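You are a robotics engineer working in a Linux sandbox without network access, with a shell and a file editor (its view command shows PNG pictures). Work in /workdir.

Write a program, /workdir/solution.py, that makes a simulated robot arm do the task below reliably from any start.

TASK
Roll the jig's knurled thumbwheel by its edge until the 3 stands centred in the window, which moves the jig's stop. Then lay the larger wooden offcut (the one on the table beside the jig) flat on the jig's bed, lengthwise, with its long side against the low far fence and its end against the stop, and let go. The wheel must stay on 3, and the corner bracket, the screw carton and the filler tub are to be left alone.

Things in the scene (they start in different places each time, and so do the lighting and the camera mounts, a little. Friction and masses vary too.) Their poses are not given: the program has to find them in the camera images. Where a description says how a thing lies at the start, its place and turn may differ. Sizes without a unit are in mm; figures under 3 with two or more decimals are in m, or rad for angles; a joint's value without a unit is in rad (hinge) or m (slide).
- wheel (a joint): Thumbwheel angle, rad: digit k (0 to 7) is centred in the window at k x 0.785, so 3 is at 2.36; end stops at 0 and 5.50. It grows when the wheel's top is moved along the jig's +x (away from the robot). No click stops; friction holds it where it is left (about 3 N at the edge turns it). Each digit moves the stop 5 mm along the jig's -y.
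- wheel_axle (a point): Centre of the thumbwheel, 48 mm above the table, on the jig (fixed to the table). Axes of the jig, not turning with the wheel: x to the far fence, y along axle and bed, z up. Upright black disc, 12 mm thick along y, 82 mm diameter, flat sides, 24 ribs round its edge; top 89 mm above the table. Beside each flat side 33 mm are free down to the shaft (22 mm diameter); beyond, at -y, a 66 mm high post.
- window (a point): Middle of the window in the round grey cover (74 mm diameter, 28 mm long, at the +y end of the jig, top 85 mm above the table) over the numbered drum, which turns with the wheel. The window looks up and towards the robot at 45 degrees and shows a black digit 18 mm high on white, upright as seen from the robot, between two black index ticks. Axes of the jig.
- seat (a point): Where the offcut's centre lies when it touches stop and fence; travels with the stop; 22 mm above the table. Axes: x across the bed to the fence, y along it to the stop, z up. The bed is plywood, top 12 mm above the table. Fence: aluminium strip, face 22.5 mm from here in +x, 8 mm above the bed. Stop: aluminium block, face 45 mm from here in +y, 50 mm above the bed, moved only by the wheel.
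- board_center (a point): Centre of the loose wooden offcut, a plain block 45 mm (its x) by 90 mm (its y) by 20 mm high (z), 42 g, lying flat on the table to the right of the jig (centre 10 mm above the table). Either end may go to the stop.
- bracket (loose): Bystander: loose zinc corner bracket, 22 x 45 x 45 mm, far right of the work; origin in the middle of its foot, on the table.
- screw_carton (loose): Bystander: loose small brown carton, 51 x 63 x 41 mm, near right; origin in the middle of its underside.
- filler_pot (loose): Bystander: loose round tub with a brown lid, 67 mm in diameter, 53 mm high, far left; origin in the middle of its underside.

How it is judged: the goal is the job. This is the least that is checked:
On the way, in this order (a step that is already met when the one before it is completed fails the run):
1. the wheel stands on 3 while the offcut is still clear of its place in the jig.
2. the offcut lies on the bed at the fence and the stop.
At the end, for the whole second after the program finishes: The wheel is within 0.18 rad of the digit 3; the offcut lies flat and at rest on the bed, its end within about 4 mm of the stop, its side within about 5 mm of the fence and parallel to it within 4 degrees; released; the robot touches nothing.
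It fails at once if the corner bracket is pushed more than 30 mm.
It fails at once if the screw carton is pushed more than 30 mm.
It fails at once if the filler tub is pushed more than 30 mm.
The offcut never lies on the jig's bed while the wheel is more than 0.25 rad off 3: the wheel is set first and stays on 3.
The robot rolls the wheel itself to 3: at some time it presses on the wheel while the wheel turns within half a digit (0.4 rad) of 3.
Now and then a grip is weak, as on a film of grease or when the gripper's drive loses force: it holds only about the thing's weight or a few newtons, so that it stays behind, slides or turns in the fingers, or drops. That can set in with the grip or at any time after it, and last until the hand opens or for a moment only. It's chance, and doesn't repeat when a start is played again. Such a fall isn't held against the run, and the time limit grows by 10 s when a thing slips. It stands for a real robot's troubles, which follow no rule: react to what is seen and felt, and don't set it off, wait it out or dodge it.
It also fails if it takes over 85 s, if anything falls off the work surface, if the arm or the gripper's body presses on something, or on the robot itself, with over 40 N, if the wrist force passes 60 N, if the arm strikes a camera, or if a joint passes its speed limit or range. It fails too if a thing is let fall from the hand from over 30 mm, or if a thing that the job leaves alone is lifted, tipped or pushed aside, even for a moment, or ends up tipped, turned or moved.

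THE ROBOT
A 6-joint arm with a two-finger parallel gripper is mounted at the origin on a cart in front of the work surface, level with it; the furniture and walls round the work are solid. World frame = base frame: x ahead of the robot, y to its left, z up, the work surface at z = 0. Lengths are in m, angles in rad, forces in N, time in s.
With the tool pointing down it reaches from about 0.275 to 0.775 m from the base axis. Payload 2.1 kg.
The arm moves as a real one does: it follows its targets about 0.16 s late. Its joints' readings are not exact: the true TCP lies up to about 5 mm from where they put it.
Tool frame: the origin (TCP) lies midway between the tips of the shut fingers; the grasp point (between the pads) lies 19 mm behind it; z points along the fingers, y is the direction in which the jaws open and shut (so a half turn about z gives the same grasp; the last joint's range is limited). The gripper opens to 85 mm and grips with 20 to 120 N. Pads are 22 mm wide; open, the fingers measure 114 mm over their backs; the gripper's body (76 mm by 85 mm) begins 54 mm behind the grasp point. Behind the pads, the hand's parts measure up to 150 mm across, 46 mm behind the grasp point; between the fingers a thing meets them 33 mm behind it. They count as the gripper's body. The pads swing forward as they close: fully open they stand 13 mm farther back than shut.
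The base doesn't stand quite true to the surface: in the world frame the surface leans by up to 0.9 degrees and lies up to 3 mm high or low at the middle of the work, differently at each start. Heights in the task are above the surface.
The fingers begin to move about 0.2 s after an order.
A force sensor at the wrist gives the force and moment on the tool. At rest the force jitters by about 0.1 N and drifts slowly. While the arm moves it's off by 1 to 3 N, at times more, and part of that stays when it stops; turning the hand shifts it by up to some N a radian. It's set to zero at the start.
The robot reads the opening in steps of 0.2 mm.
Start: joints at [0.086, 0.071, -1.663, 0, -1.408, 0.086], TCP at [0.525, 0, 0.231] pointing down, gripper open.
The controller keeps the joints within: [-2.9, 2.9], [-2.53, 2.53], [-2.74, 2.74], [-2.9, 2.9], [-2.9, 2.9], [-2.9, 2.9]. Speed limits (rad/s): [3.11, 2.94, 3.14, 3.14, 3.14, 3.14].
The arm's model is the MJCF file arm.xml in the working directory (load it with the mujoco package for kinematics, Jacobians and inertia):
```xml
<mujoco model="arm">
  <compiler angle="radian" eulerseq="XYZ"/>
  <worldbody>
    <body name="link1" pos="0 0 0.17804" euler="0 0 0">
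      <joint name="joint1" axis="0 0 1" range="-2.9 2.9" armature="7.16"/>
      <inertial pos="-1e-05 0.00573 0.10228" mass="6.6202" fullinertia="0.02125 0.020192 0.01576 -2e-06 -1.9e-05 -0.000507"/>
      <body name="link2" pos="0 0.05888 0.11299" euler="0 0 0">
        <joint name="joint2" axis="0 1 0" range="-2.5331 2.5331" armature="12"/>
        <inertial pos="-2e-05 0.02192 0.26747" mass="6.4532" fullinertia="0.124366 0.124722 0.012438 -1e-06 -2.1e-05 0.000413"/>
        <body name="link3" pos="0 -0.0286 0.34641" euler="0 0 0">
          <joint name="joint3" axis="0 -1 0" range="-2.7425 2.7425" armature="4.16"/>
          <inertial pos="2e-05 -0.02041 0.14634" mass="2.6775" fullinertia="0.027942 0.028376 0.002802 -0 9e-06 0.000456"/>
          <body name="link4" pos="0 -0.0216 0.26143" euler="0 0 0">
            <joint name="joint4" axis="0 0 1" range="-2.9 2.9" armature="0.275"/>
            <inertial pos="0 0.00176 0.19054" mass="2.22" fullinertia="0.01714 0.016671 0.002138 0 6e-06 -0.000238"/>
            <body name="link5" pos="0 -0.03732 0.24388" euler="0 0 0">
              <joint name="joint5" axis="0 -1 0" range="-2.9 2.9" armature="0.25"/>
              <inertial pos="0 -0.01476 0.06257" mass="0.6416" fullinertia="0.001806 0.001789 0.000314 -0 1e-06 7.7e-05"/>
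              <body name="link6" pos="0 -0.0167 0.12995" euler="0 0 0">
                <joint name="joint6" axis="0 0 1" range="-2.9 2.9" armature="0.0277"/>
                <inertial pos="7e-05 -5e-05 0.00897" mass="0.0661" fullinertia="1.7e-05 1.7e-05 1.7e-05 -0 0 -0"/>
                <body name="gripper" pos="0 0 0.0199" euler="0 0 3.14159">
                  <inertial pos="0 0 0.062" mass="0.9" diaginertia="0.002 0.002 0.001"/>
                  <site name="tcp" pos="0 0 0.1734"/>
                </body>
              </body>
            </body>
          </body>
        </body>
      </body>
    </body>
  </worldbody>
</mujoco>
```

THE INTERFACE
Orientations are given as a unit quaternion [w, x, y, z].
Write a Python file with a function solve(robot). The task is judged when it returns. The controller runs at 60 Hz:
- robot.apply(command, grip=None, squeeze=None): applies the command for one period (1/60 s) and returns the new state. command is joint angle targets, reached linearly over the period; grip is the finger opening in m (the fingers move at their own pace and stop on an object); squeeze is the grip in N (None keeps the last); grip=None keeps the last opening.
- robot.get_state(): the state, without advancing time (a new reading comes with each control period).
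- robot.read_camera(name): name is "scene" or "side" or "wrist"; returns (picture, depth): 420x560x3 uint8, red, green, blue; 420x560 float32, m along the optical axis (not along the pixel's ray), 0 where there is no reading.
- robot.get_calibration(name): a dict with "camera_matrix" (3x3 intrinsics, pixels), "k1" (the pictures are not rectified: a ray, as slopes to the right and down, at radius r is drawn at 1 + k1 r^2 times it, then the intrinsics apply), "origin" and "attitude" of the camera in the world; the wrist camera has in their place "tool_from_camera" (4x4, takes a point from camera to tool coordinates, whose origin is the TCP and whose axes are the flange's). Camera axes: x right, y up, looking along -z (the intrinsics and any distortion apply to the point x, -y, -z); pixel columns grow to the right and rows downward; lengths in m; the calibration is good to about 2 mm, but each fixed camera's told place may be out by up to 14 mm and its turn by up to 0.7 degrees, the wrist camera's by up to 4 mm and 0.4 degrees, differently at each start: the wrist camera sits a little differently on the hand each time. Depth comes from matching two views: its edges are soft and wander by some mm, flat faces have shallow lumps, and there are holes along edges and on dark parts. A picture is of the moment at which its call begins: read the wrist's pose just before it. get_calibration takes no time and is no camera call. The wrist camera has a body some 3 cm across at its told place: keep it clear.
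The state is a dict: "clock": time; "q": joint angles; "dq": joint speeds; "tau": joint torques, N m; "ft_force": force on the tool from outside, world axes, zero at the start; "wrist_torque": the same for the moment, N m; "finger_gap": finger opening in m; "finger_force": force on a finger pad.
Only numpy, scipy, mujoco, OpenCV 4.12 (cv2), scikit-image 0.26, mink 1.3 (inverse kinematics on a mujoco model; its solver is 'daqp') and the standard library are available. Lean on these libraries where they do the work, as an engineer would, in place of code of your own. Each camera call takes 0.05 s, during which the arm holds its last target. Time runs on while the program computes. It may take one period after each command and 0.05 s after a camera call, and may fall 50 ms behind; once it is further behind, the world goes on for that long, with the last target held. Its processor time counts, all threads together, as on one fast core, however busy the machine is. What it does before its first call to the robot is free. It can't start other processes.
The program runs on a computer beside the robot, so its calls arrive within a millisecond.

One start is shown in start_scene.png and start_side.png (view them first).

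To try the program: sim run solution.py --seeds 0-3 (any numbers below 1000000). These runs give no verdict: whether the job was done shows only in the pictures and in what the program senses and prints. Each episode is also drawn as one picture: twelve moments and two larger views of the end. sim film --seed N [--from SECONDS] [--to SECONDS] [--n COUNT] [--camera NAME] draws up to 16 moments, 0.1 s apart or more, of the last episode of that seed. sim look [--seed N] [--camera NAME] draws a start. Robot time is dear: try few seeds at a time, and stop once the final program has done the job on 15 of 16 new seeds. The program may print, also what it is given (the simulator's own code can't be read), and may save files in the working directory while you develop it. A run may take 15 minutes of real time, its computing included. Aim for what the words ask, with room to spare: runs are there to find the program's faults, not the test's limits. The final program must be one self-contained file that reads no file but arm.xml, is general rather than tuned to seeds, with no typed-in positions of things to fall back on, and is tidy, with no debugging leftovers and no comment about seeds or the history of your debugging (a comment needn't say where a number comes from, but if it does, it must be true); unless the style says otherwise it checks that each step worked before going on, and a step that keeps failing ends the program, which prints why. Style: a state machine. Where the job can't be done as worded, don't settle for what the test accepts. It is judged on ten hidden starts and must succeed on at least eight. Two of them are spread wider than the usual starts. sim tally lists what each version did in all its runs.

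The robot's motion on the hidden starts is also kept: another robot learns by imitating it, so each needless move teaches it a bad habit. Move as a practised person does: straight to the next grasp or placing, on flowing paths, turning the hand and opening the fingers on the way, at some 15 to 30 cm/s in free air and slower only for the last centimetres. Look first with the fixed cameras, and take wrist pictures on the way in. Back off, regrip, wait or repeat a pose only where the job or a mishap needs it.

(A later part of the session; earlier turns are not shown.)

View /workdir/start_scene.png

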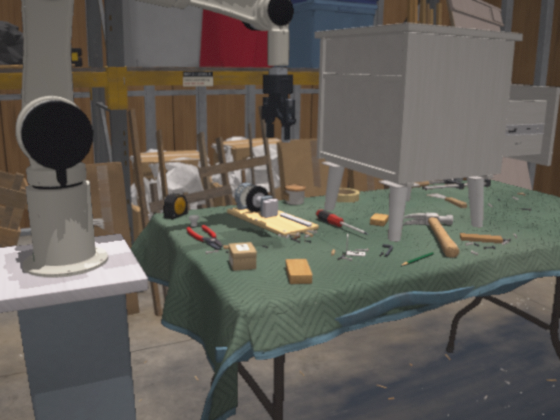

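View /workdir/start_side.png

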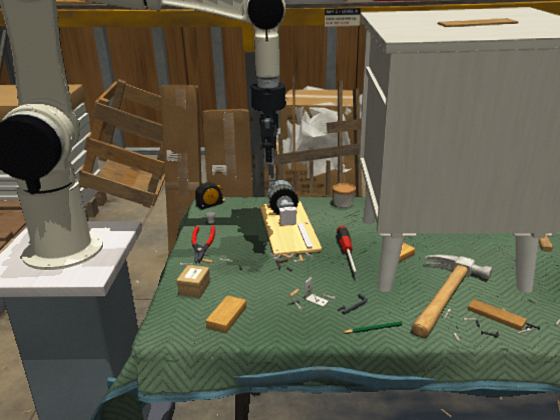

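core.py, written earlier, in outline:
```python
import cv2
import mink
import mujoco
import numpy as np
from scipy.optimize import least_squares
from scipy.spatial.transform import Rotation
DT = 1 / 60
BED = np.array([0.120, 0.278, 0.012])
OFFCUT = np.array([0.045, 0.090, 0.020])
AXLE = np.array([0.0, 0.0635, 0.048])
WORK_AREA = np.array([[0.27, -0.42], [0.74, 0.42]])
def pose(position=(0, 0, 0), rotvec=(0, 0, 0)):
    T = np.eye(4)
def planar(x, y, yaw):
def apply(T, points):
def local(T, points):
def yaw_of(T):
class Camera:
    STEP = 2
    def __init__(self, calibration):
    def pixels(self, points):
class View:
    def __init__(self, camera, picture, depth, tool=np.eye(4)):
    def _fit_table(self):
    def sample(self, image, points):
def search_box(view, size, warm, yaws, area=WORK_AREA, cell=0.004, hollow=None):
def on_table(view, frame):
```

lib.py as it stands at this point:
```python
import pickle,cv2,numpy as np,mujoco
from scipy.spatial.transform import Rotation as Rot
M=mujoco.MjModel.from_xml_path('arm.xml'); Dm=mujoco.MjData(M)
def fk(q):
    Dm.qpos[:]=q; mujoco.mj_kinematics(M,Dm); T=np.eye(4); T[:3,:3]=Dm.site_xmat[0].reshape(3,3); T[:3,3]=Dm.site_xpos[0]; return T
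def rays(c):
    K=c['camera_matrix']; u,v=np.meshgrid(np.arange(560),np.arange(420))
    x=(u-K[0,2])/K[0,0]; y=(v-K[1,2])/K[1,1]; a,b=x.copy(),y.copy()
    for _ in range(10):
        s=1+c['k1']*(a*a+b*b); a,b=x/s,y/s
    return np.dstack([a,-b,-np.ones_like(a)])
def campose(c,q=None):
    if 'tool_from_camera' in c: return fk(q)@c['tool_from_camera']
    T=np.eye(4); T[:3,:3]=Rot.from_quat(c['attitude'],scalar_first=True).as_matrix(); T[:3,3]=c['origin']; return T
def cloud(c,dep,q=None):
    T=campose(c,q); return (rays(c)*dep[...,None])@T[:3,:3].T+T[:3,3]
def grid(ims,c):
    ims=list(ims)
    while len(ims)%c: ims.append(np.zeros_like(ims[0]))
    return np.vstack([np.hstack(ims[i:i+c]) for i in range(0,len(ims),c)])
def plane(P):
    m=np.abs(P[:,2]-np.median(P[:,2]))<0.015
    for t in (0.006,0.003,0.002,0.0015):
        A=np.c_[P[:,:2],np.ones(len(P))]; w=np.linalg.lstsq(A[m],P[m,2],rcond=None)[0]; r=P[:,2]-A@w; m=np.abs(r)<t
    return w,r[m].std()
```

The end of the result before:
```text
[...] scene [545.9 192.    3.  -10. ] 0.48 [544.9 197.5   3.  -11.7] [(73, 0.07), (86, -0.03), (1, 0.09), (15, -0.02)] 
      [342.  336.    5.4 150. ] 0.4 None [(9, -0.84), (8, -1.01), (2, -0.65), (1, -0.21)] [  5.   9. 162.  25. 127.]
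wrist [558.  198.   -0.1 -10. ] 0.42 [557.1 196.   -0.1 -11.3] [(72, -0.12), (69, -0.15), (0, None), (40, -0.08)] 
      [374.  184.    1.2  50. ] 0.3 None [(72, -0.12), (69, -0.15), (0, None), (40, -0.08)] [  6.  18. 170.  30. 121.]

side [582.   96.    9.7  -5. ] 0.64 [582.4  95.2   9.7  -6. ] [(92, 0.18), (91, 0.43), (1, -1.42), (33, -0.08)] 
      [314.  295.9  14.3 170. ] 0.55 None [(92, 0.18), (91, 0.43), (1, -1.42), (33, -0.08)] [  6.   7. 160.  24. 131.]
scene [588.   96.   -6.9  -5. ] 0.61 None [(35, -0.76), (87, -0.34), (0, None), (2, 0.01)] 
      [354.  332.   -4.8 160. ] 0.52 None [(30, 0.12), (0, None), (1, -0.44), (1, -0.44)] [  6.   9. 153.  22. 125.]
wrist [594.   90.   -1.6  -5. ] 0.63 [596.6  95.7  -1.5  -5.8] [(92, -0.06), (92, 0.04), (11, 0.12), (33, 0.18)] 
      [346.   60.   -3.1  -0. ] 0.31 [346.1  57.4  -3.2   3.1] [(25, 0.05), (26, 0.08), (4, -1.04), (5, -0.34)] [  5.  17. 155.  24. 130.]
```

```bash
cd /workdir; cat > arm.py <<'E'

class Arm:
    def __init__(self, robot):
        self.robot = robot
        model = mujoco.MjModel.from_xml_path("arm.xml")
        self.target, self.measured = mink.Configuration(model), mink.Configuration(model)
        self.task = mink.FrameTask("tcp", "site", position_cost=1.0, orientation_cost=0.3)
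        self.limits = [mink.ConfigurationLimit(model, min_distance_from_limits=0.04),
                       mink.VelocityLimit(model, {f"joint{i + 1}": 2.2 for i in range(6)})]
        self.state = robot.get_state()
        self.target.update(self.state["q"])
        self.command = self.tool
        self.log = []

    @property
    def tool(self):
        self.measured.update(self.state["q"])
        return self.measured.get_transform_frame_to_world("tcp", "site").as_matrix()

    def step(self, T, grip=None, squeeze=None):
        self.task.set_target(mink.SE3.from_matrix(T))
        velocity = mink.solve_ik(self.target, [self.task], DT, "daqp", damping=1e-7, limits=self.limits)
        self.target.integrate_inplace(velocity, DT)
        self.command = T
        self.state = self.robot.apply(self.target.q.copy(), grip, squeeze)
        self.log.append((self.state, T.copy(), self.tool))
E
cat > ex1_body.py <<'E'
import pickle, os
def mj(s): return s**3*(10-15*s+6*s*s)
def solve(robot):
    arm=Arm(robot); cam=Camera(robot.get_calibration('wrist')); shots=[]
    def look(tag):
        arm.state=robot.get_state(); T=arm.tool; im,dep=robot.read_camera('wrist'); shots.append(dict(tag=tag,T=T,im=im,dep=dep,state=arm.state)); return View(cam,im,dep,T)
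    def move(G,t,grip=None,looks=()):
        A=arm.command; rv=Rotation.from_matrix(A[:3,:3].T@G[:3,:3]).as_rotvec(); n=int(t*60)
        for i in range(1,n+1):
            s=mj(i/n); T=A@pose(rotvec=rv*s); T[:3,3]=A[:3,3]+s*(G[:3,3]-A[:3,3]); arm.step(T,grip)
            if i in looks: look('moving')
    def hold(t):
        for i in range(int(t*60)): arm.step(arm.command)
    v=look('start'); J,s=search_box(v,BED,.2,np.radians(np.arange(-45,46,5)),cell=.006); J=fit_box(v,J,BED,.25,(.02,.01,.006))
    DOWN=pose(rotvec=(np.pi,0,0)); p=np.radians(35)
    def hand(x,z,p=p): return J@pose(AXLE+(x,0,z),(0,-p,0))@DOWN
    def polar(phi,r): return hand(r*np.sin(phi),r*np.cos(phi))
    try:
        move(polar(-p,.10),1.3,0.0,(40,60)); hold(.4); v=look('far'); J2=fit_box(v,J,BED,.25,(.008,.004)); print(local(J,J2[:3,3]) if J2 is not None else None, fit_box.info)
        if J2 is not None: J=J2
        move(polar(-p,.053),.6); hold(.4); v=look('near')
        f0=arm.state['ft_force'].copy(); r=.053; n=J[:3,:3]@[-np.sin(p),0,np.cos(p)]
        while (arm.state['ft_force']-f0)@n<4 and r>.032:
            r-=.008*DT; arm.step(polar(-p,r))
        hold(.5); print('r',r,arm.state['ft_force']-f0, local(J,arm.tool[:3,3])-AXLE); look('touch')
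        for dr in (-.0005,.0005,.0005):
            r+=dr; arm.step(polar(-p,r)); hold(.5); print('r',r,arm.state['ft_force']-f0)
        move(polar(-p,.06),.4)
        for ph in (-80,-40,0,25): move(polar(np.radians(ph),.062),.6); hold(.25); look('arc%d'%ph)
    finally:
        pickle.dump(dict(shots=shots,log=arm.log,J=J,cal=robot.get_calibration('wrist')),open('data/ex1_%d.pkl'%os.getpid(),'wb'))
E
cat core.py arm.py ex1_body.py > ex1.py; sim run ex1.py --seeds 0; ls data pics
```

```text
seed 0: ran (12.22 s)
  peaks (forces smoothed over 0.04 s; joint_speed as a share of its limit): {'wrist_N': 34.5, 'joint_speed': 0.51}
  printed:
    [-0.00113656  0.00124191 -0.00112491] [(78, -0.43), (70, -0.57), (0, -1.43), (34, -0.13)]
    r 0.038066666666666756 [-18.28972691   1.02538883  17.93722037] [-0.02176777  0.00010847  0.03204354]
    r 0.037566666666666755 [-23.79848395   0.62370821  25.19818201]
    r 0.038066666666666756 [-23.80585832   0.61979092  25.15797246]
    r 0.038566666666666756 [-16.79644018  -0.05523247  17.05065314]
seed 0 drawn, picture: /workdir/pics/film_7_0.png
1 run
data:
ex1_1142.pkl
s0.pkl
s1.pkl
s2.pkl
s3.pkl
s4.pkl
s5.pkl

pics:
a.png
b.png
c.png
d.png
film_7_0.png
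h_scene.png
h_side.png
h_wrist.png
look_1.png
look_2.png
o.png
w_side.png
w_wrist.png
```

```bash
cd /workdir; cat > v5.py <<'E'
from core import *
import lib,pickle
import importlib.util; print(importlib.util.find_spec('matplotlib'))
np.set_printoptions(precision=2,suppress=True,linewidth=200)
d=pickle.load(open('data/ex1_1142.pkl','rb'))
cv2.imwrite('pics/a.png',lib.grid([s['im'][...,::-1] for s in d['shots'][1:]],3))
J=d['J'];p=np.radians(35); n=J[:3,:3]@[-np.sin(p),0,np.cos(p)]; c=apply(J,AXLE)
for i,(s,T,M) in enumerate(d['log']):
    if (i<140 and i%6==0) or (265<i<410 and i%2==0): print(i,round(s['clock'],2),round((T[:3,3]-c)@n*1000,2),round((M[:3,3]-c)@n*1000,2),s['ft_force'],round(s['ft_force']@n,1),round(s['finger_gap'],4),round(s['finger_force'],1))
E
python v5.py
```

View /workdir/pics/a.png

View /workdir/pics/film_7_0.png

```text
None
0 0.07 164.68 164.68 [ 0.03  0.05 -0.06] -0.1 0.0854 0.0
6 0.17 164.28 164.67 [0.06 0.02 0.  ] -0.0 0.0854 0.0
12 0.27 162.39 164.11 [ 0.27 -0.29 -0.03] -0.2 0.084 0.0
18 0.37 158.44 162.12 [-0.05  0.09  0.46] 0.4 0.071 0.0
24 0.47 152.35 158.77 [ 0.15 -0.42  0.25] 0.1 0.0567 0.0
30 0.57 144.51 153.67 [ 0.26  0.13 -0.58] -0.6 0.0414 0.0
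36 0.67 135.55 146.9 [0.04 0.01 0.66] 0.5 0.0255 0.0
42 0.82 126.3 135.98 [-1.64  0.61 -0.41] 0.7 0.0022 0.0
48 0.92 117.63 129.84 [ 0.37 -0.74  0.11] -0.2 0.0 0.0
54 1.02 110.31 121.38 [ 0.71 -0.02 -0.1 ] -0.5 0.0 0.0
60 1.17 104.91 110.91 [ 0.29  0.4  -0.67] -0.7 0.0 0.0
66 1.27 101.68 106.83 [-0.21  0.22 -0.06] 0.1 0.0 0.0
72 1.37 100.38 103.86 [-0.07  0.86 -0.34] -0.1 0.0 0.0
78 1.47 100.23 101.92 [ 0.05  0.17 -0.26] -0.2 0.0 0.0
84 1.57 100.23 101.16 [-0.13  0.05 -0.01] 0.1 0.0 0.0
90 1.67 100.23 100.87 [ 0.31 -0.03  0.05] -0.1 0.0 0.0
96 1.77 100.23 100.59 [ 0.18  0.08 -0.1 ] -0.2 0.0 0.0
102 1.92 100.22 100.35 [ 0.28 -0.03  0.05] -0.1 0.0 0.0
108 2.02 97.69 100.24 [0.17 0.01 0.1 ] -0.0 0.0 0.0
114 2.12 88.3 98.74 [-0.36  0.06  0.61] 0.7 0.0 0.0
120 2.22 74.16 92.26 [-0.76 -0.16  0.68] 1.0 0.0 0.0
126 2.32 61.05 80.21 [-0.15  0.64  1.04] 1.0 0.0 0.0
132 2.42 54.02 66.49 [ 0.42  0.11 -0.22] -0.4 0.0 0.0
138 2.52 53.0 56.47 [ 0.13 -0.23 -0.69] -0.7 0.0 0.0
266 4.7 39.0 40.16 [-0.03  0.04  0.18] 0.2 0.0 0.0
268 4.73 38.73 39.89 [ 0.12 -0.02  0.24] 0.1 0.0 0.0
270 4.77 38.47 39.62 [-0.11 -0.11  0.12] 0.1 0.0 0.0
272 4.8 38.2 39.36 [-1.15  0.24  1.42] 1.8 0.0 1.0
274 4.83 38.07 39.14 [-5.54  0.94  5.86] 8.0 -0.0 4.0
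276 4.87 38.07 38.95 [-10.47   1.64  10.11] 14.4 -0.0 7.1
278 4.9 38.07 38.82 [-14.55   2.16  13.85] 19.8 -0.0 9.9
280 4.93 38.07 38.76 [-16.88   2.15  16.67] 23.4 -0.0 11.7
282 4.97 38.07 38.73 [-17.78   1.48  17.73] 24.7 -0.0 12.3
284 5.0 38.07 38.73 [-18.04   1.12  17.86] 24.9 -0.0 12.4
286 5.03 38.07 38.73 [-18.03   1.14  17.79] 24.8 -0.0 12.4
288 5.07 38.07 38.74 [-17.99   1.11  17.7 ] 24.7 -0.0 12.4
290 5.1 38.07 38.73 [-18.06   1.03  17.77] 24.8 -0.0 12.4
292 5.13 38.07 38.73 [-18.13   0.99  17.81] 24.9 -0.0 12.4
294 5.17 38.07 38.73 [-18.13   0.84  17.82] 24.9 -0.0 12.4
296 5.2 38.07 38.74 [-18.14   1.    17.76] 24.9 -0.0 12.4
298 5.23 38.07 38.74 [-18.07   0.95  17.97] 25.0 -0.0 12.4
300 5.27 38.07 38.73 [-17.99   0.94  17.87] 24.8 -0.0 12.4
302 5.3 38.07 38.74 [-18.04   1.05  17.83] 24.8 -0.0 12.4
304 5.38 37.57 38.73 [-17.97   1.01  17.92] 24.9 -0.0 12.4
306 5.42 37.57 38.73 [-18.23   0.99  17.91] 25.0 -0.0 12.4
308 5.45 37.57 38.7 [-19.29   0.9   19.38] 26.8 -0.0 13.3
310 5.48 37.57 38.64 [-21.03   1.    21.65] 29.7 0.0 14.8
312 5.52 37.57 38.59 [-22.66   0.9   23.78] 32.3 0.0 16.0
314 5.55 37.57 38.57 [-23.25   0.82  24.85] 33.5 0.0 16.7
316 5.58 37.57 38.57 [-23.58   0.63  25.06] 33.8 0.0 16.9
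318 5.62 37.57 38.58 [-23.68   0.69  25.21] 34.0 0.0 16.9
320 5.65 37.57 38.56 [-23.67   0.73  25.14] 34.0 0.0 16.9
322 5.68 37.57 38.57 [-23.5    0.66  25.16] 33.9 0.0 16.9
324 5.72 37.57 38.58 [-23.64   0.65  25.02] 33.8 0.0 16.9
326 5.75 37.57 38.57 [-23.62   0.55  25.04] 33.8 0.0 16.9
328 5.78 37.57 38.57 [-23.66   0.53  25.14] 33.9 0.0 16.9
330 5.82 37.57 38.57 [-23.57   0.64  25.17] 33.9 0.0 16.9
332 5.85 37.57 38.56 [-23.65   0.54  25.12] 33.9 0.0 16.9
334 5.88 37.57 38.57 [-23.65   0.54  25.17] 34.0 0.0 16.9
336 5.92 38.07 38.57 [-23.58   0.61  25.14] 33.9 0.0 16.9
338 5.95 38.07 38.57 [-23.62   0.54  25.12] 33.9 0.0 16.9
340 5.98 38.07 38.57 [-23.76   0.55  25.17] 34.0 0.0 16.9
342 6.02 38.07 38.57 [-23.69   0.63  25.15] 34.0 0.0 16.9
344 6.05 38.07 38.57 [-23.68   0.5   25.19] 34.0 0.0 16.9
346 6.08 38.07 38.57 [-23.62   0.61  25.08] 33.9 0.0 16.9
348 6.12 38.07 38.57 [-23.67   0.58  25.12] 33.9 0.0 16.9
350 6.15 38.07 38.56 [-23.6    0.53  25.11] 33.9 0.0 16.9
352 6.18 38.07 38.57 [-23.67   0.56  25.15] 34.0 0.0 16.9
354 6.22 38.07 38.57 [-23.68   0.55  25.13] 33.9 0.0 16.9
356 6.25 38.07 38.57 [-23.67   0.61  25.17] 34.0 0.0 16.9
358 6.28 38.07 38.57 [-23.76   0.6   25.07] 33.9 0.0 16.9
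360 6.32 38.07 38.57 [-23.6    0.55  25.1 ] 33.9 0.0 16.9
362 6.35 38.07 38.58 [-23.6    0.62  25.2 ] 34.0 0.0 16.9
364 6.38 38.07 38.57 [-23.64   0.62  25.1 ] 33.9 0.0 16.9
366 6.42 38.57 38.57 [-23.63   0.63  25.11] 33.9 0.0 16.9
368 6.45 38.57 38.57 [-23.65   0.62  25.08] 33.9 0.0 16.9
370 6.48 38.57 38.61 [-22.69   0.37  23.71] 32.2 0.0 16.0
372 6.52 38.57 38.68 [-20.72   0.12  21.24] 29.0 0.0 14.5
374 6.55 38.57 38.74 [-18.91  -0.13  19.06] 26.2 0.0 13.0
376 6.58 38.57 38.79 [-17.66  -0.17  17.67] 24.4 0.0 12.1
378 6.62 38.57 38.8 [-17.13  -0.06  16.98] 23.5 0.0 11.7
380 6.65 38.57 38.81 [-16.89  -0.19  16.81] 23.2 -0.0 11.6
382 6.68 38.57 38.81 [-16.69  -0.18  16.93] 23.2 -0.0 11.6
384 6.72 38.57 38.82 [-16.81  -0.18  16.99] 23.3 -0.0 11.6
386 6.75 38.57 38.82 [-16.58  -0.05  17.11] 23.3 -0.0 11.6
388 6.78 38.57 38.82 [-16.68  -0.03  17.06] 23.3 -0.0 11.6
390 6.82 38.57 38.81 [-16.57  -0.07  16.98] 23.2 -0.0 11.6
392 6.85 38.57 38.81 [-16.52  -0.13  17.09] 23.3 -0.0 11.6
394 6.88 38.57 38.82 [-16.66  -0.08  17.02] 23.3 -0.0 11.6
396 6.92 38.57 38.81 [-16.65  -0.14  17.02] 23.3 -0.0 11.6
398 6.95 38.68 38.82 [-16.64  -0.04  17.12] 23.4 -0.0 11.6
400 6.98 39.33 38.81 [-16.64  -0.06  17.15] 23.4 -0.0 11.6
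402 7.02 40.79 38.83 [-16.13   0.09  16.48] 22.6 -0.0 11.2
404 7.05 43.07 38.93 [-13.33   0.21  13.51] 18.6 -0.0 9.3
406 7.08 46.0 39.21 [-5.4  -0.24  6.78] 8.6 -0.0 4.4
408 7.12 49.28 39.81 [ 0.24  0.47 -0.11] -0.2 -0.0 0.0
```

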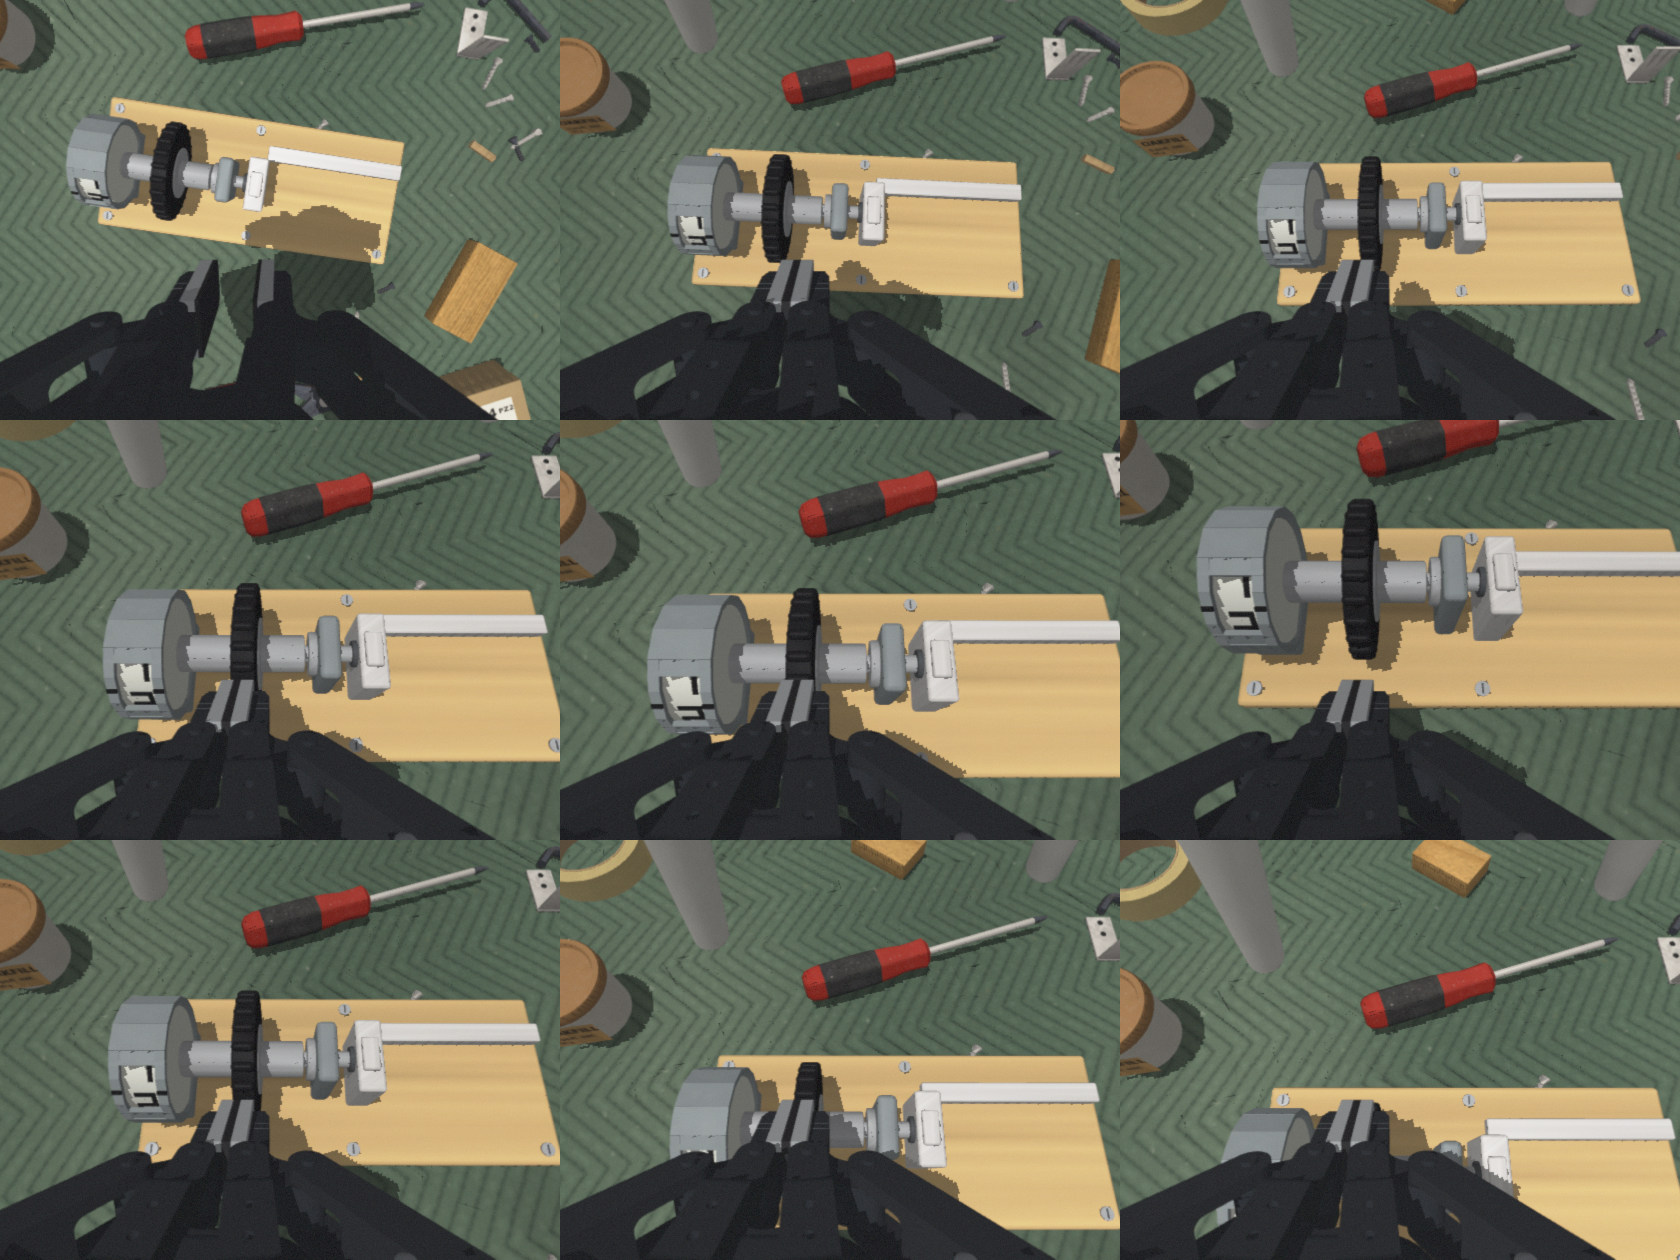

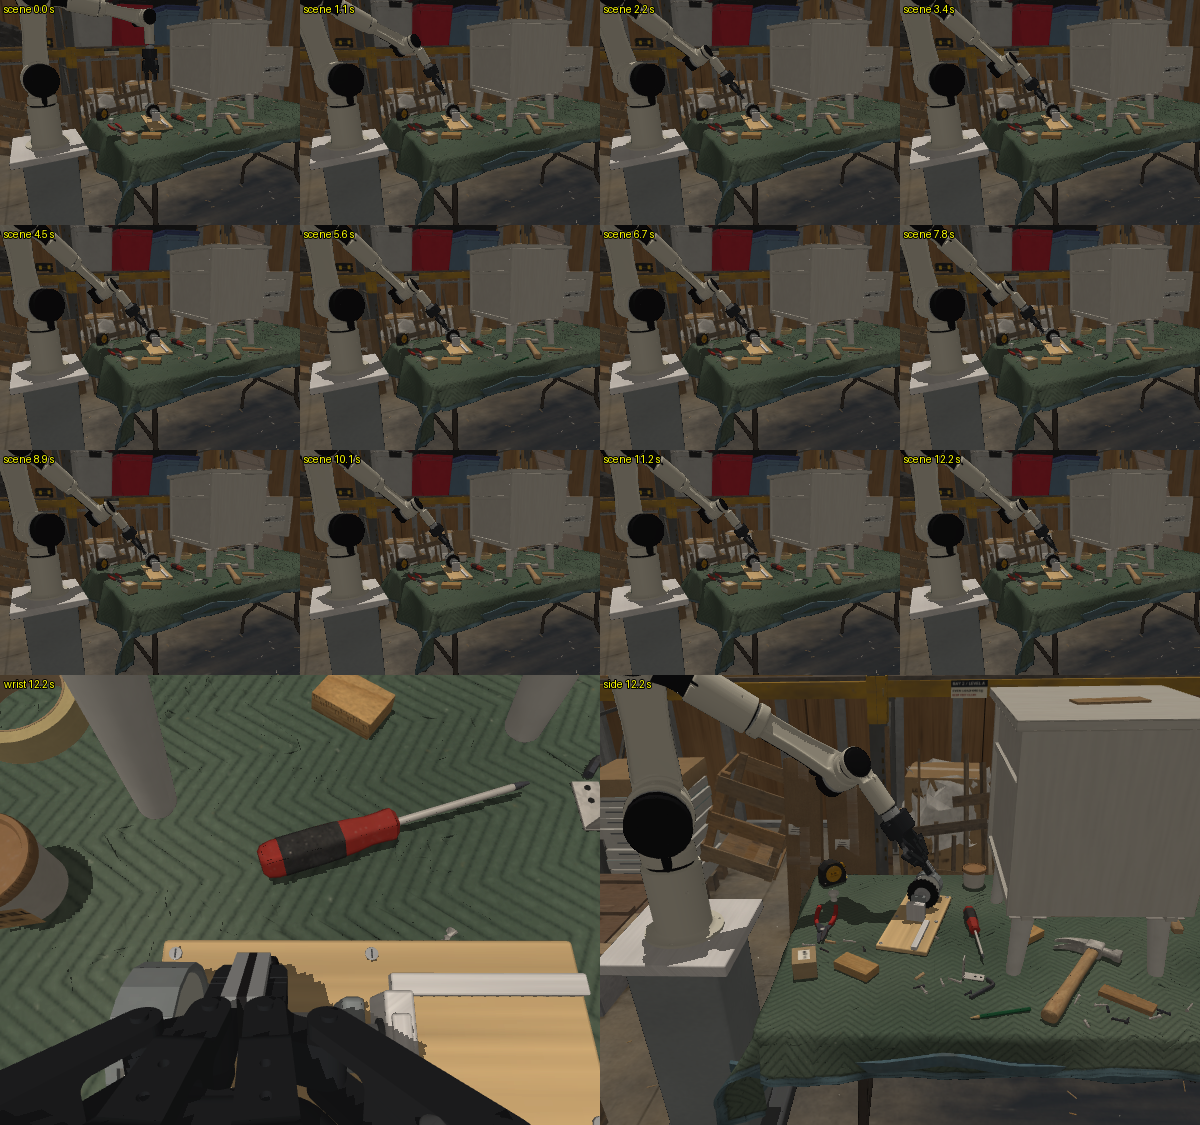

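```bash
cd /workdir; cat > v6.py <<'E'
from core import *
import lib,pickle
np.set_printoptions(precision=2,suppress=True,linewidth=200)
d=pickle.load(open('data/ex1_1142.pkl','rb')); cam=Camera(d['cal']); J=d['J']
ims=[];un=[]
for s in d['shots'][:8]:
    v=View(cam,s['im'],s['dep'],s['T']); F=fit_box(v,J,BED,.3,(.008,.004)); print(s['tag'],local(J,F[:3,3])*1000,np.degrees(Rotation.from_matrix((J[:3,:3].T@F[:3,:3])).as_rotvec()),fit_box.info)
    a,y=np.meshgrid(np.linspace(0,-90,360),np.linspace(.140,.095,300),indexing='ij'); a=np.radians(a)
    row=[]
    for r in (.034,.037):
        P=np.dstack([r*np.sin(a),y,.048+r*np.cos(a)]); row.append(np.nan_to_num(v.sample(v.grey,apply(F,P))).astype('uint8'))
    un.append(np.vstack(row))
    uv=cam.pixels(local(v.pose,apply(F,[-.025,.117,.073]))).astype(int)
    ims.append(cv2.resize(cv2.getRectSubPix(s['im'],(80,80),tuple(map(float,uv))),None,fx=5,fy=5,interpolation=cv2.INTER_CUBIC)[...,::-1])
    L=local(F,v.points); R=np.hypot(L[:,0],L[:,2]-.048); ph=np.degrees(np.arctan2(L[:,0],L[:,2]-.048))
    k=(abs(L[:,1]-.119)<.005)&(abs(ph+45)<8)&(R<.045); k2=(abs(L[:,1]-.119)<.005)&(abs(ph+5)<12)&(R<.045); k3=(abs(L[:,1]-.0635)<.004)&(abs(ph+5)<30)&(R<.05)
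    print('   drum',np.median(R[k]),np.median(R[k2])*1000,np.median(R[k3])*1000,np.median(R[k])*1000)
cv2.imwrite('pics/a.png',lib.grid(ims,4)); cv2.imwrite('pics/b.png',np.hstack(un[2:]))
s=d['shots'][6]; cv2.imwrite('pics/c.png',cv2.resize(s['im'][60:330,60:420,::-1],None,fx=4,fy=4,interpolation=cv2.INTER_CUBIC))
E
python v6.py
```

View /workdir/pics/a.png

View /workdir/pics/b.png

View /workdir/pics/c.png

```text
start [ 1.14 -1.    1.12] [ 0.17  0.03 -0.28] [(92, -0.36), (92, -0.44), (1, -1.48), (35, -0.1)]
   drum 0.032200497583915556 37.36377461613402 39.646183458549295 32.200497583915556
moving [ 0.81 -0.78  0.85] [ 0.11  0.04 -0.21] [(92, -0.49), (92, -0.45), (0, -1.62), (35, -0.08)]
   drum 0.03187258193040721 37.53864938956389 39.70071284631651 31.872581930407208
moving [-0.01 -0.16  0.36] [ 0.05  0.02 -0.05] [(92, -0.32), (72, -0.56), (0, -1.75), (34, -0.05)]
   drum 0.03161852626086427 37.49838699790529 39.641465365646106 31.618526260864268
far [-0.07  0.12 -0.  ] [ 0.   -0.    0.05] [(78, -0.47), (70, -0.75), (0, -1.72), (34, -0.05)]
   drum 0.03168901135557674 37.57339876069003 39.549350117605925 31.68901135557674
near [-0.4  -0.07 -0.21] [0.   0.03 0.06] [(79, -0.23), (41, -0.77), (0, -1.86), (22, -0.06)]
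   drum 0.031493358376897825 37.46834763614285 39.75079381717234 31.493358376897824
touch [-0.4  -0.19 -0.28] [-0.02  0.06 -0.04] [(84, -0.19), (33, -0.96), (0, None), (7, 0.07)]
   drum 0.03149445545706399 37.642264431863644 39.87760233411087 31.49445545706399
arc-80 [ 0.06 -2.03 -0.29] [ 0.01  0.08 -0.26] [(76, -0.65), (73, -0.8), (10, -0.14), (0, -2.4)]
   drum 0.03248700471976854 37.71869798341071 39.61593604742758 32.48700471976854
arc-40 [-0.36  0.05 -0.16] [-0.01  0.05  0.13] [(78, -0.24), (47, -0.54), (0, -1.88), (29, -0.1)]
   drum 0.031715088423483584 37.43814227398722 39.60225537395627 31.715088423483586
```

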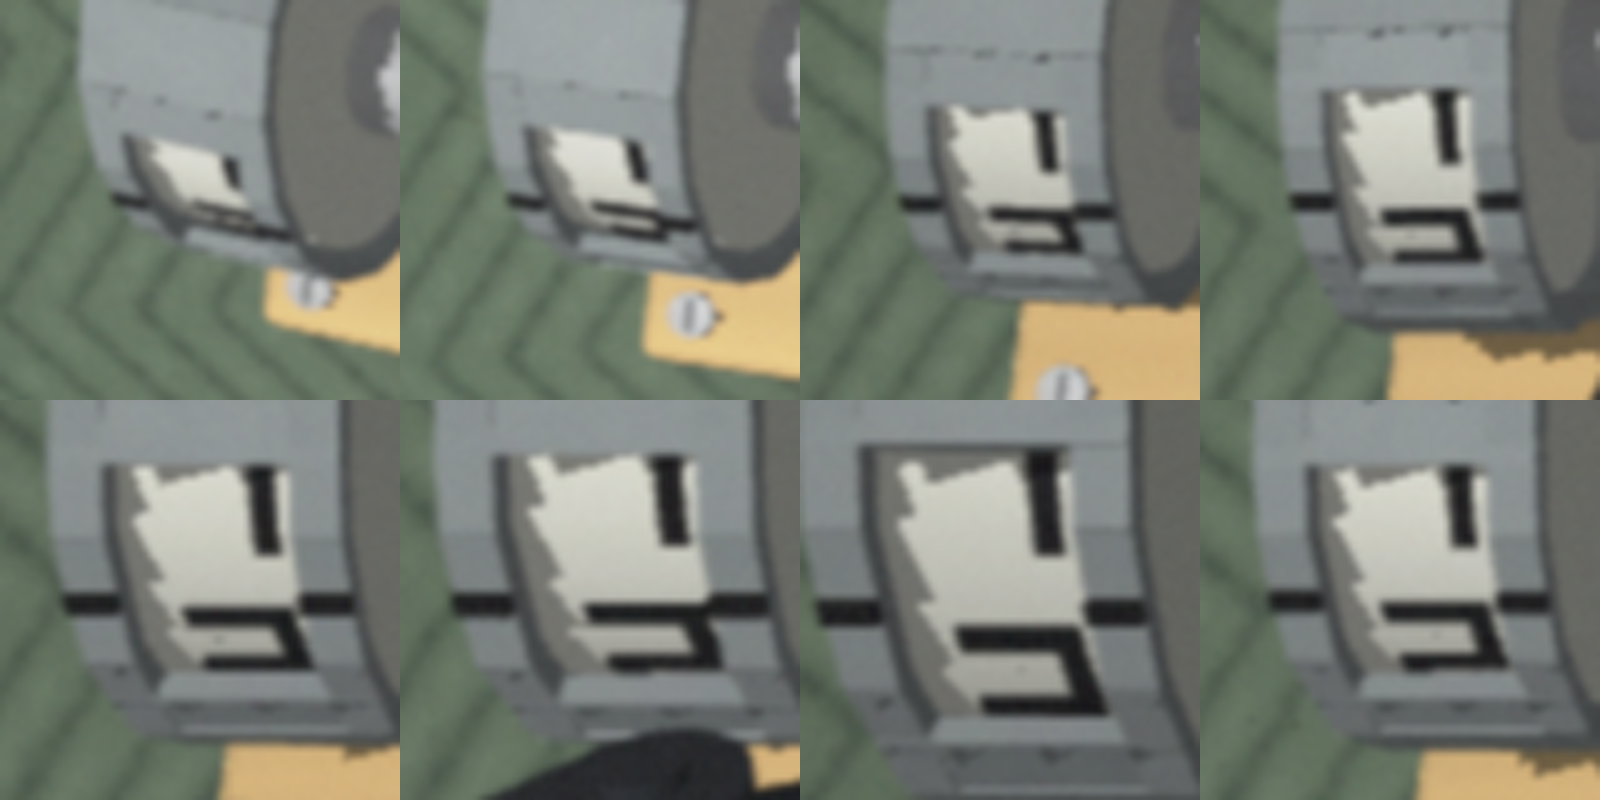

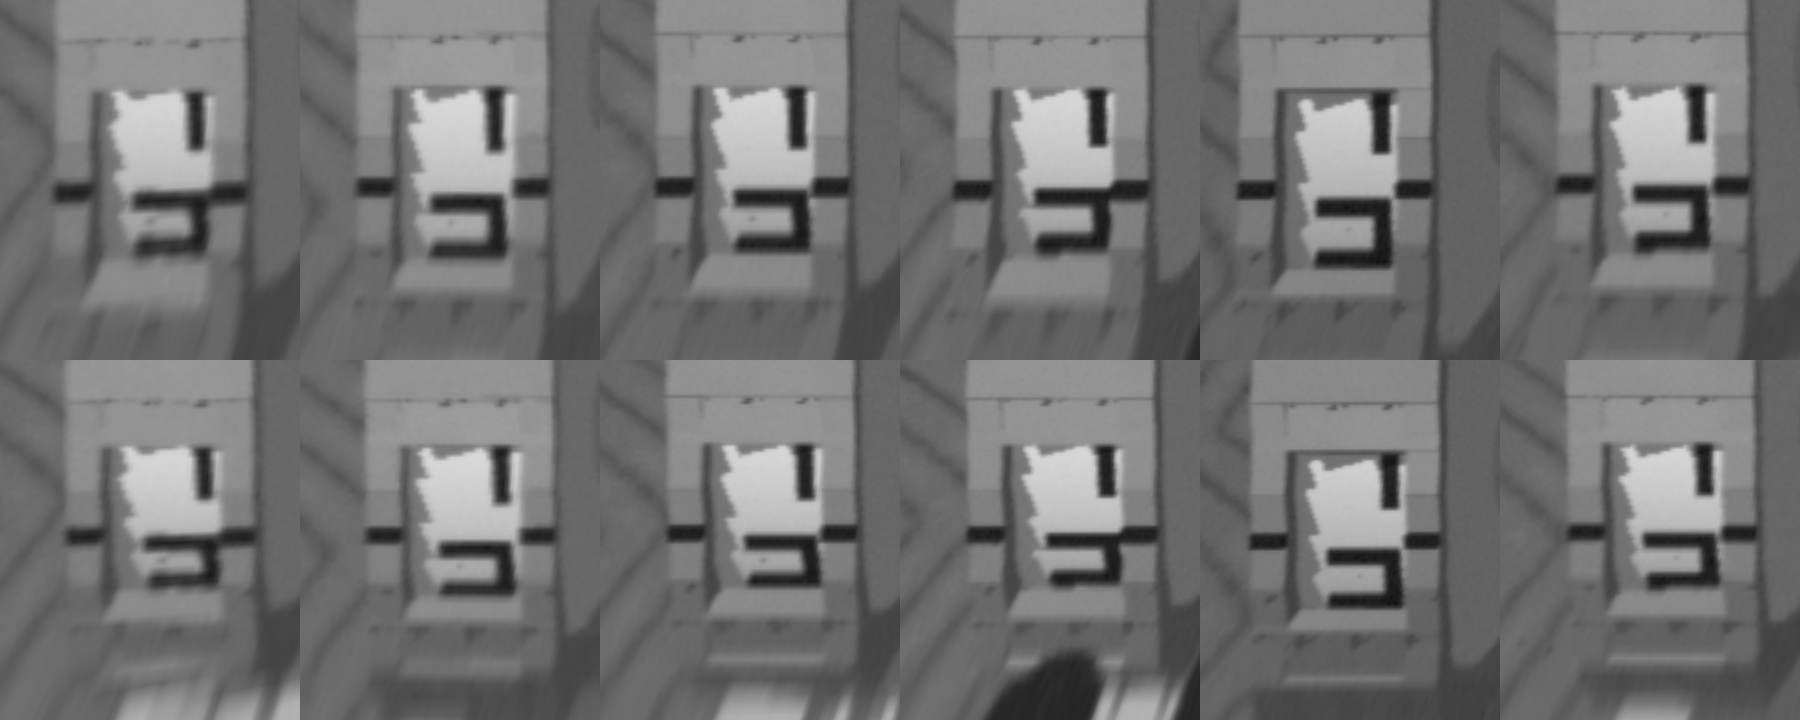

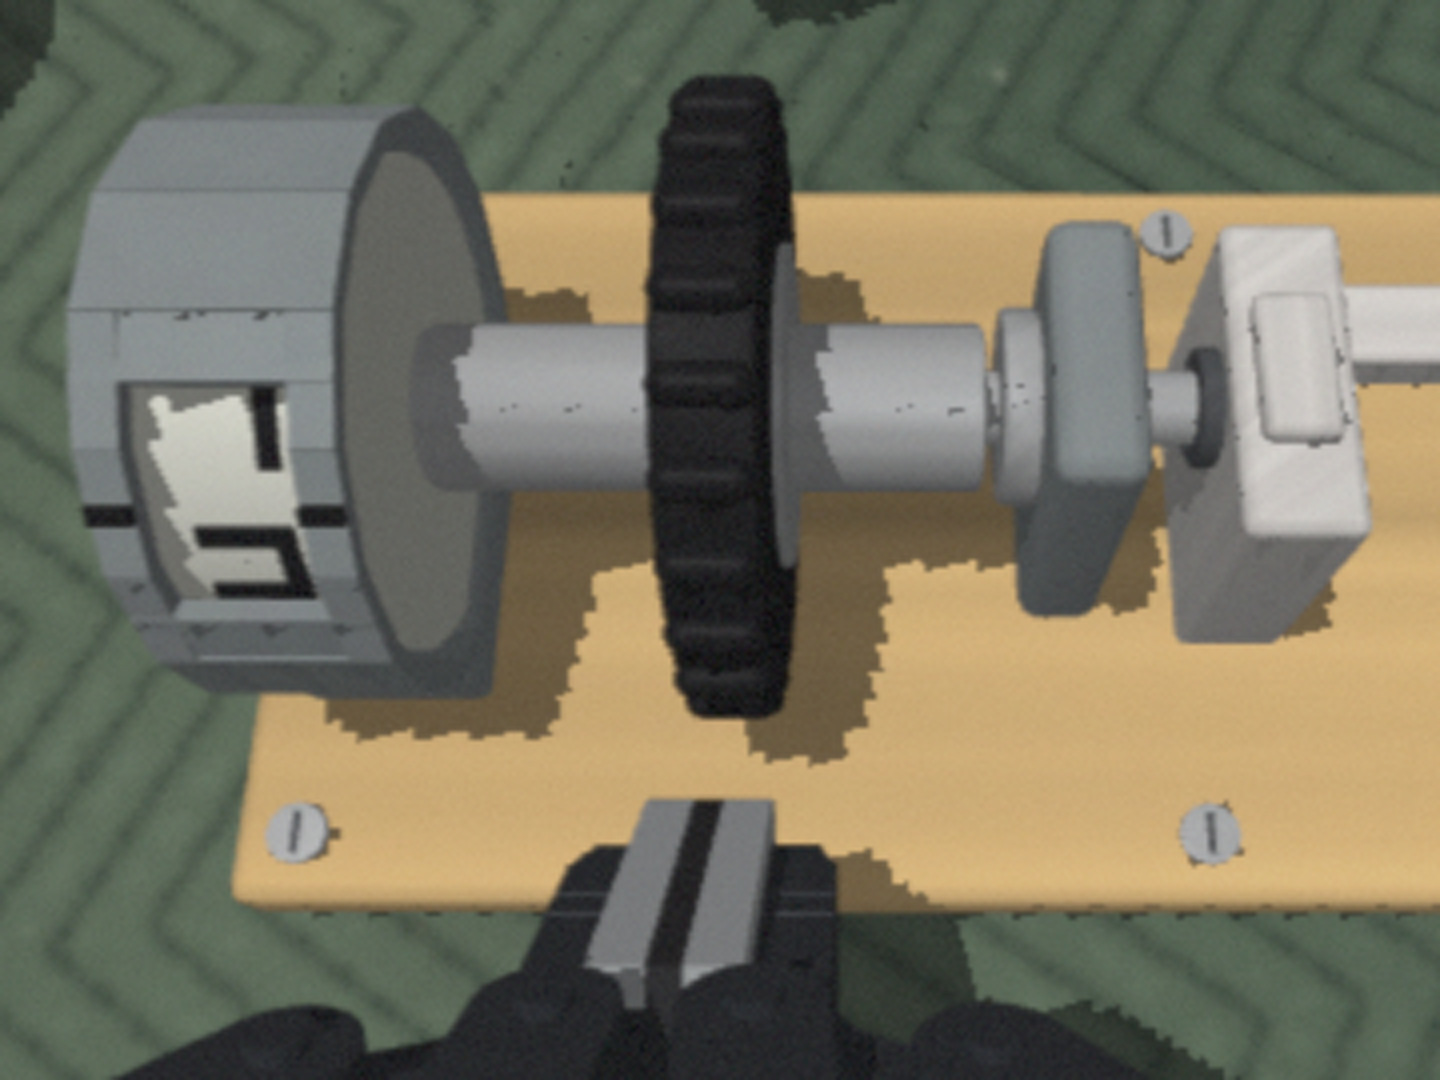

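```bash
cd /workdir; cat > v7.py <<'E'
from core import *
import lib,pickle
np.set_printoptions(precision=2,suppress=True,linewidth=200)
d=pickle.load(open('data/ex1_1142.pkl','rb')); cam=Camera(d['cal'])
s=d['shots'][6]
col=lambda dep: cv2.applyColorMap(np.clip((dep-0.05)/0.2*255,0,255).astype('uint8'),cv2.COLORMAP_TURBO)*(dep>0)[...,None].astype('uint8')
D=[pickle.load(open(f'data/s{i}.pkl','rb')) for i in range(6)]
im=s['im'][...,::-1].copy()
Tc=cam.mount
for p in ([.011,0,0],[.011,.0075,0],[.011,-.0075,0],[.011,0,-.0375]): print(cam.pixels(local(Tc,np.array(p))))
cv2.imwrite('pics/a.png',lib.grid([col(s['dep']),im,col(D[0]['wrist'][1]),col(d['shots'][3]['dep'])],2))
ims=[]
for e in D:
    c=Camera(e['wrist_cal']); v=View(c,*e['wrist'],lib.fk(e['state']['q']))
    J,sc=search_box(v,BED,.2,np.radians(np.arange(-45,46,5)),cell=.006); J=fit_box(v,J,BED,.3,(.02,.01,.006))
    L=local(J,v.points); k=(abs(L[:,0])<.015)&(L[:,2]>.03)&(L[:,2]<.056)&(L[:,1]<.005)&(L[:,1]>-.06); y=L[k,1]; y0=np.percentile(y,10); print(k.sum(),y0*1000,np.median(y[y<y0+.004])*1000)
    im=cv2.resize(e['wrist'][0][255:325,80:400,::-1],None,fx=4,fy=4,interpolation=cv2.INTER_CUBIC)
    for sy in (1,-1):
      for p in ([.011,.0427,-.0132],[-.011,.0427,-.0132],[.011,.0502,-.0132]):
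        uv=c.pixels(local(c.mount,np.array(p)*[1,sy,1])); cv2.circle(im,tuple(((uv-[80,255]+.5)*4).astype(int).tolist()),2,(0,0,255),-1)
    ims.append(im)
cv2.imwrite('pics/b.png',np.vstack(ims))
E
python v7.py
```

View /workdir/pics/a.png

View /workdir/pics/b.png

```text
[234.96 252.01]
[252.34 252.01]
[217.59 252.  ]
[220.83 296.13]
51 -14.867916510436743 -14.174657495290386
103 -10.252809876456427 -9.036058322610016
52 -11.512329991943973 -11.106931002269473
50 -7.768261808908814 -7.221604497588945
131 -14.89584557152984 -14.000208206365512
82 -7.6184534225400204 -6.860332235809594
```

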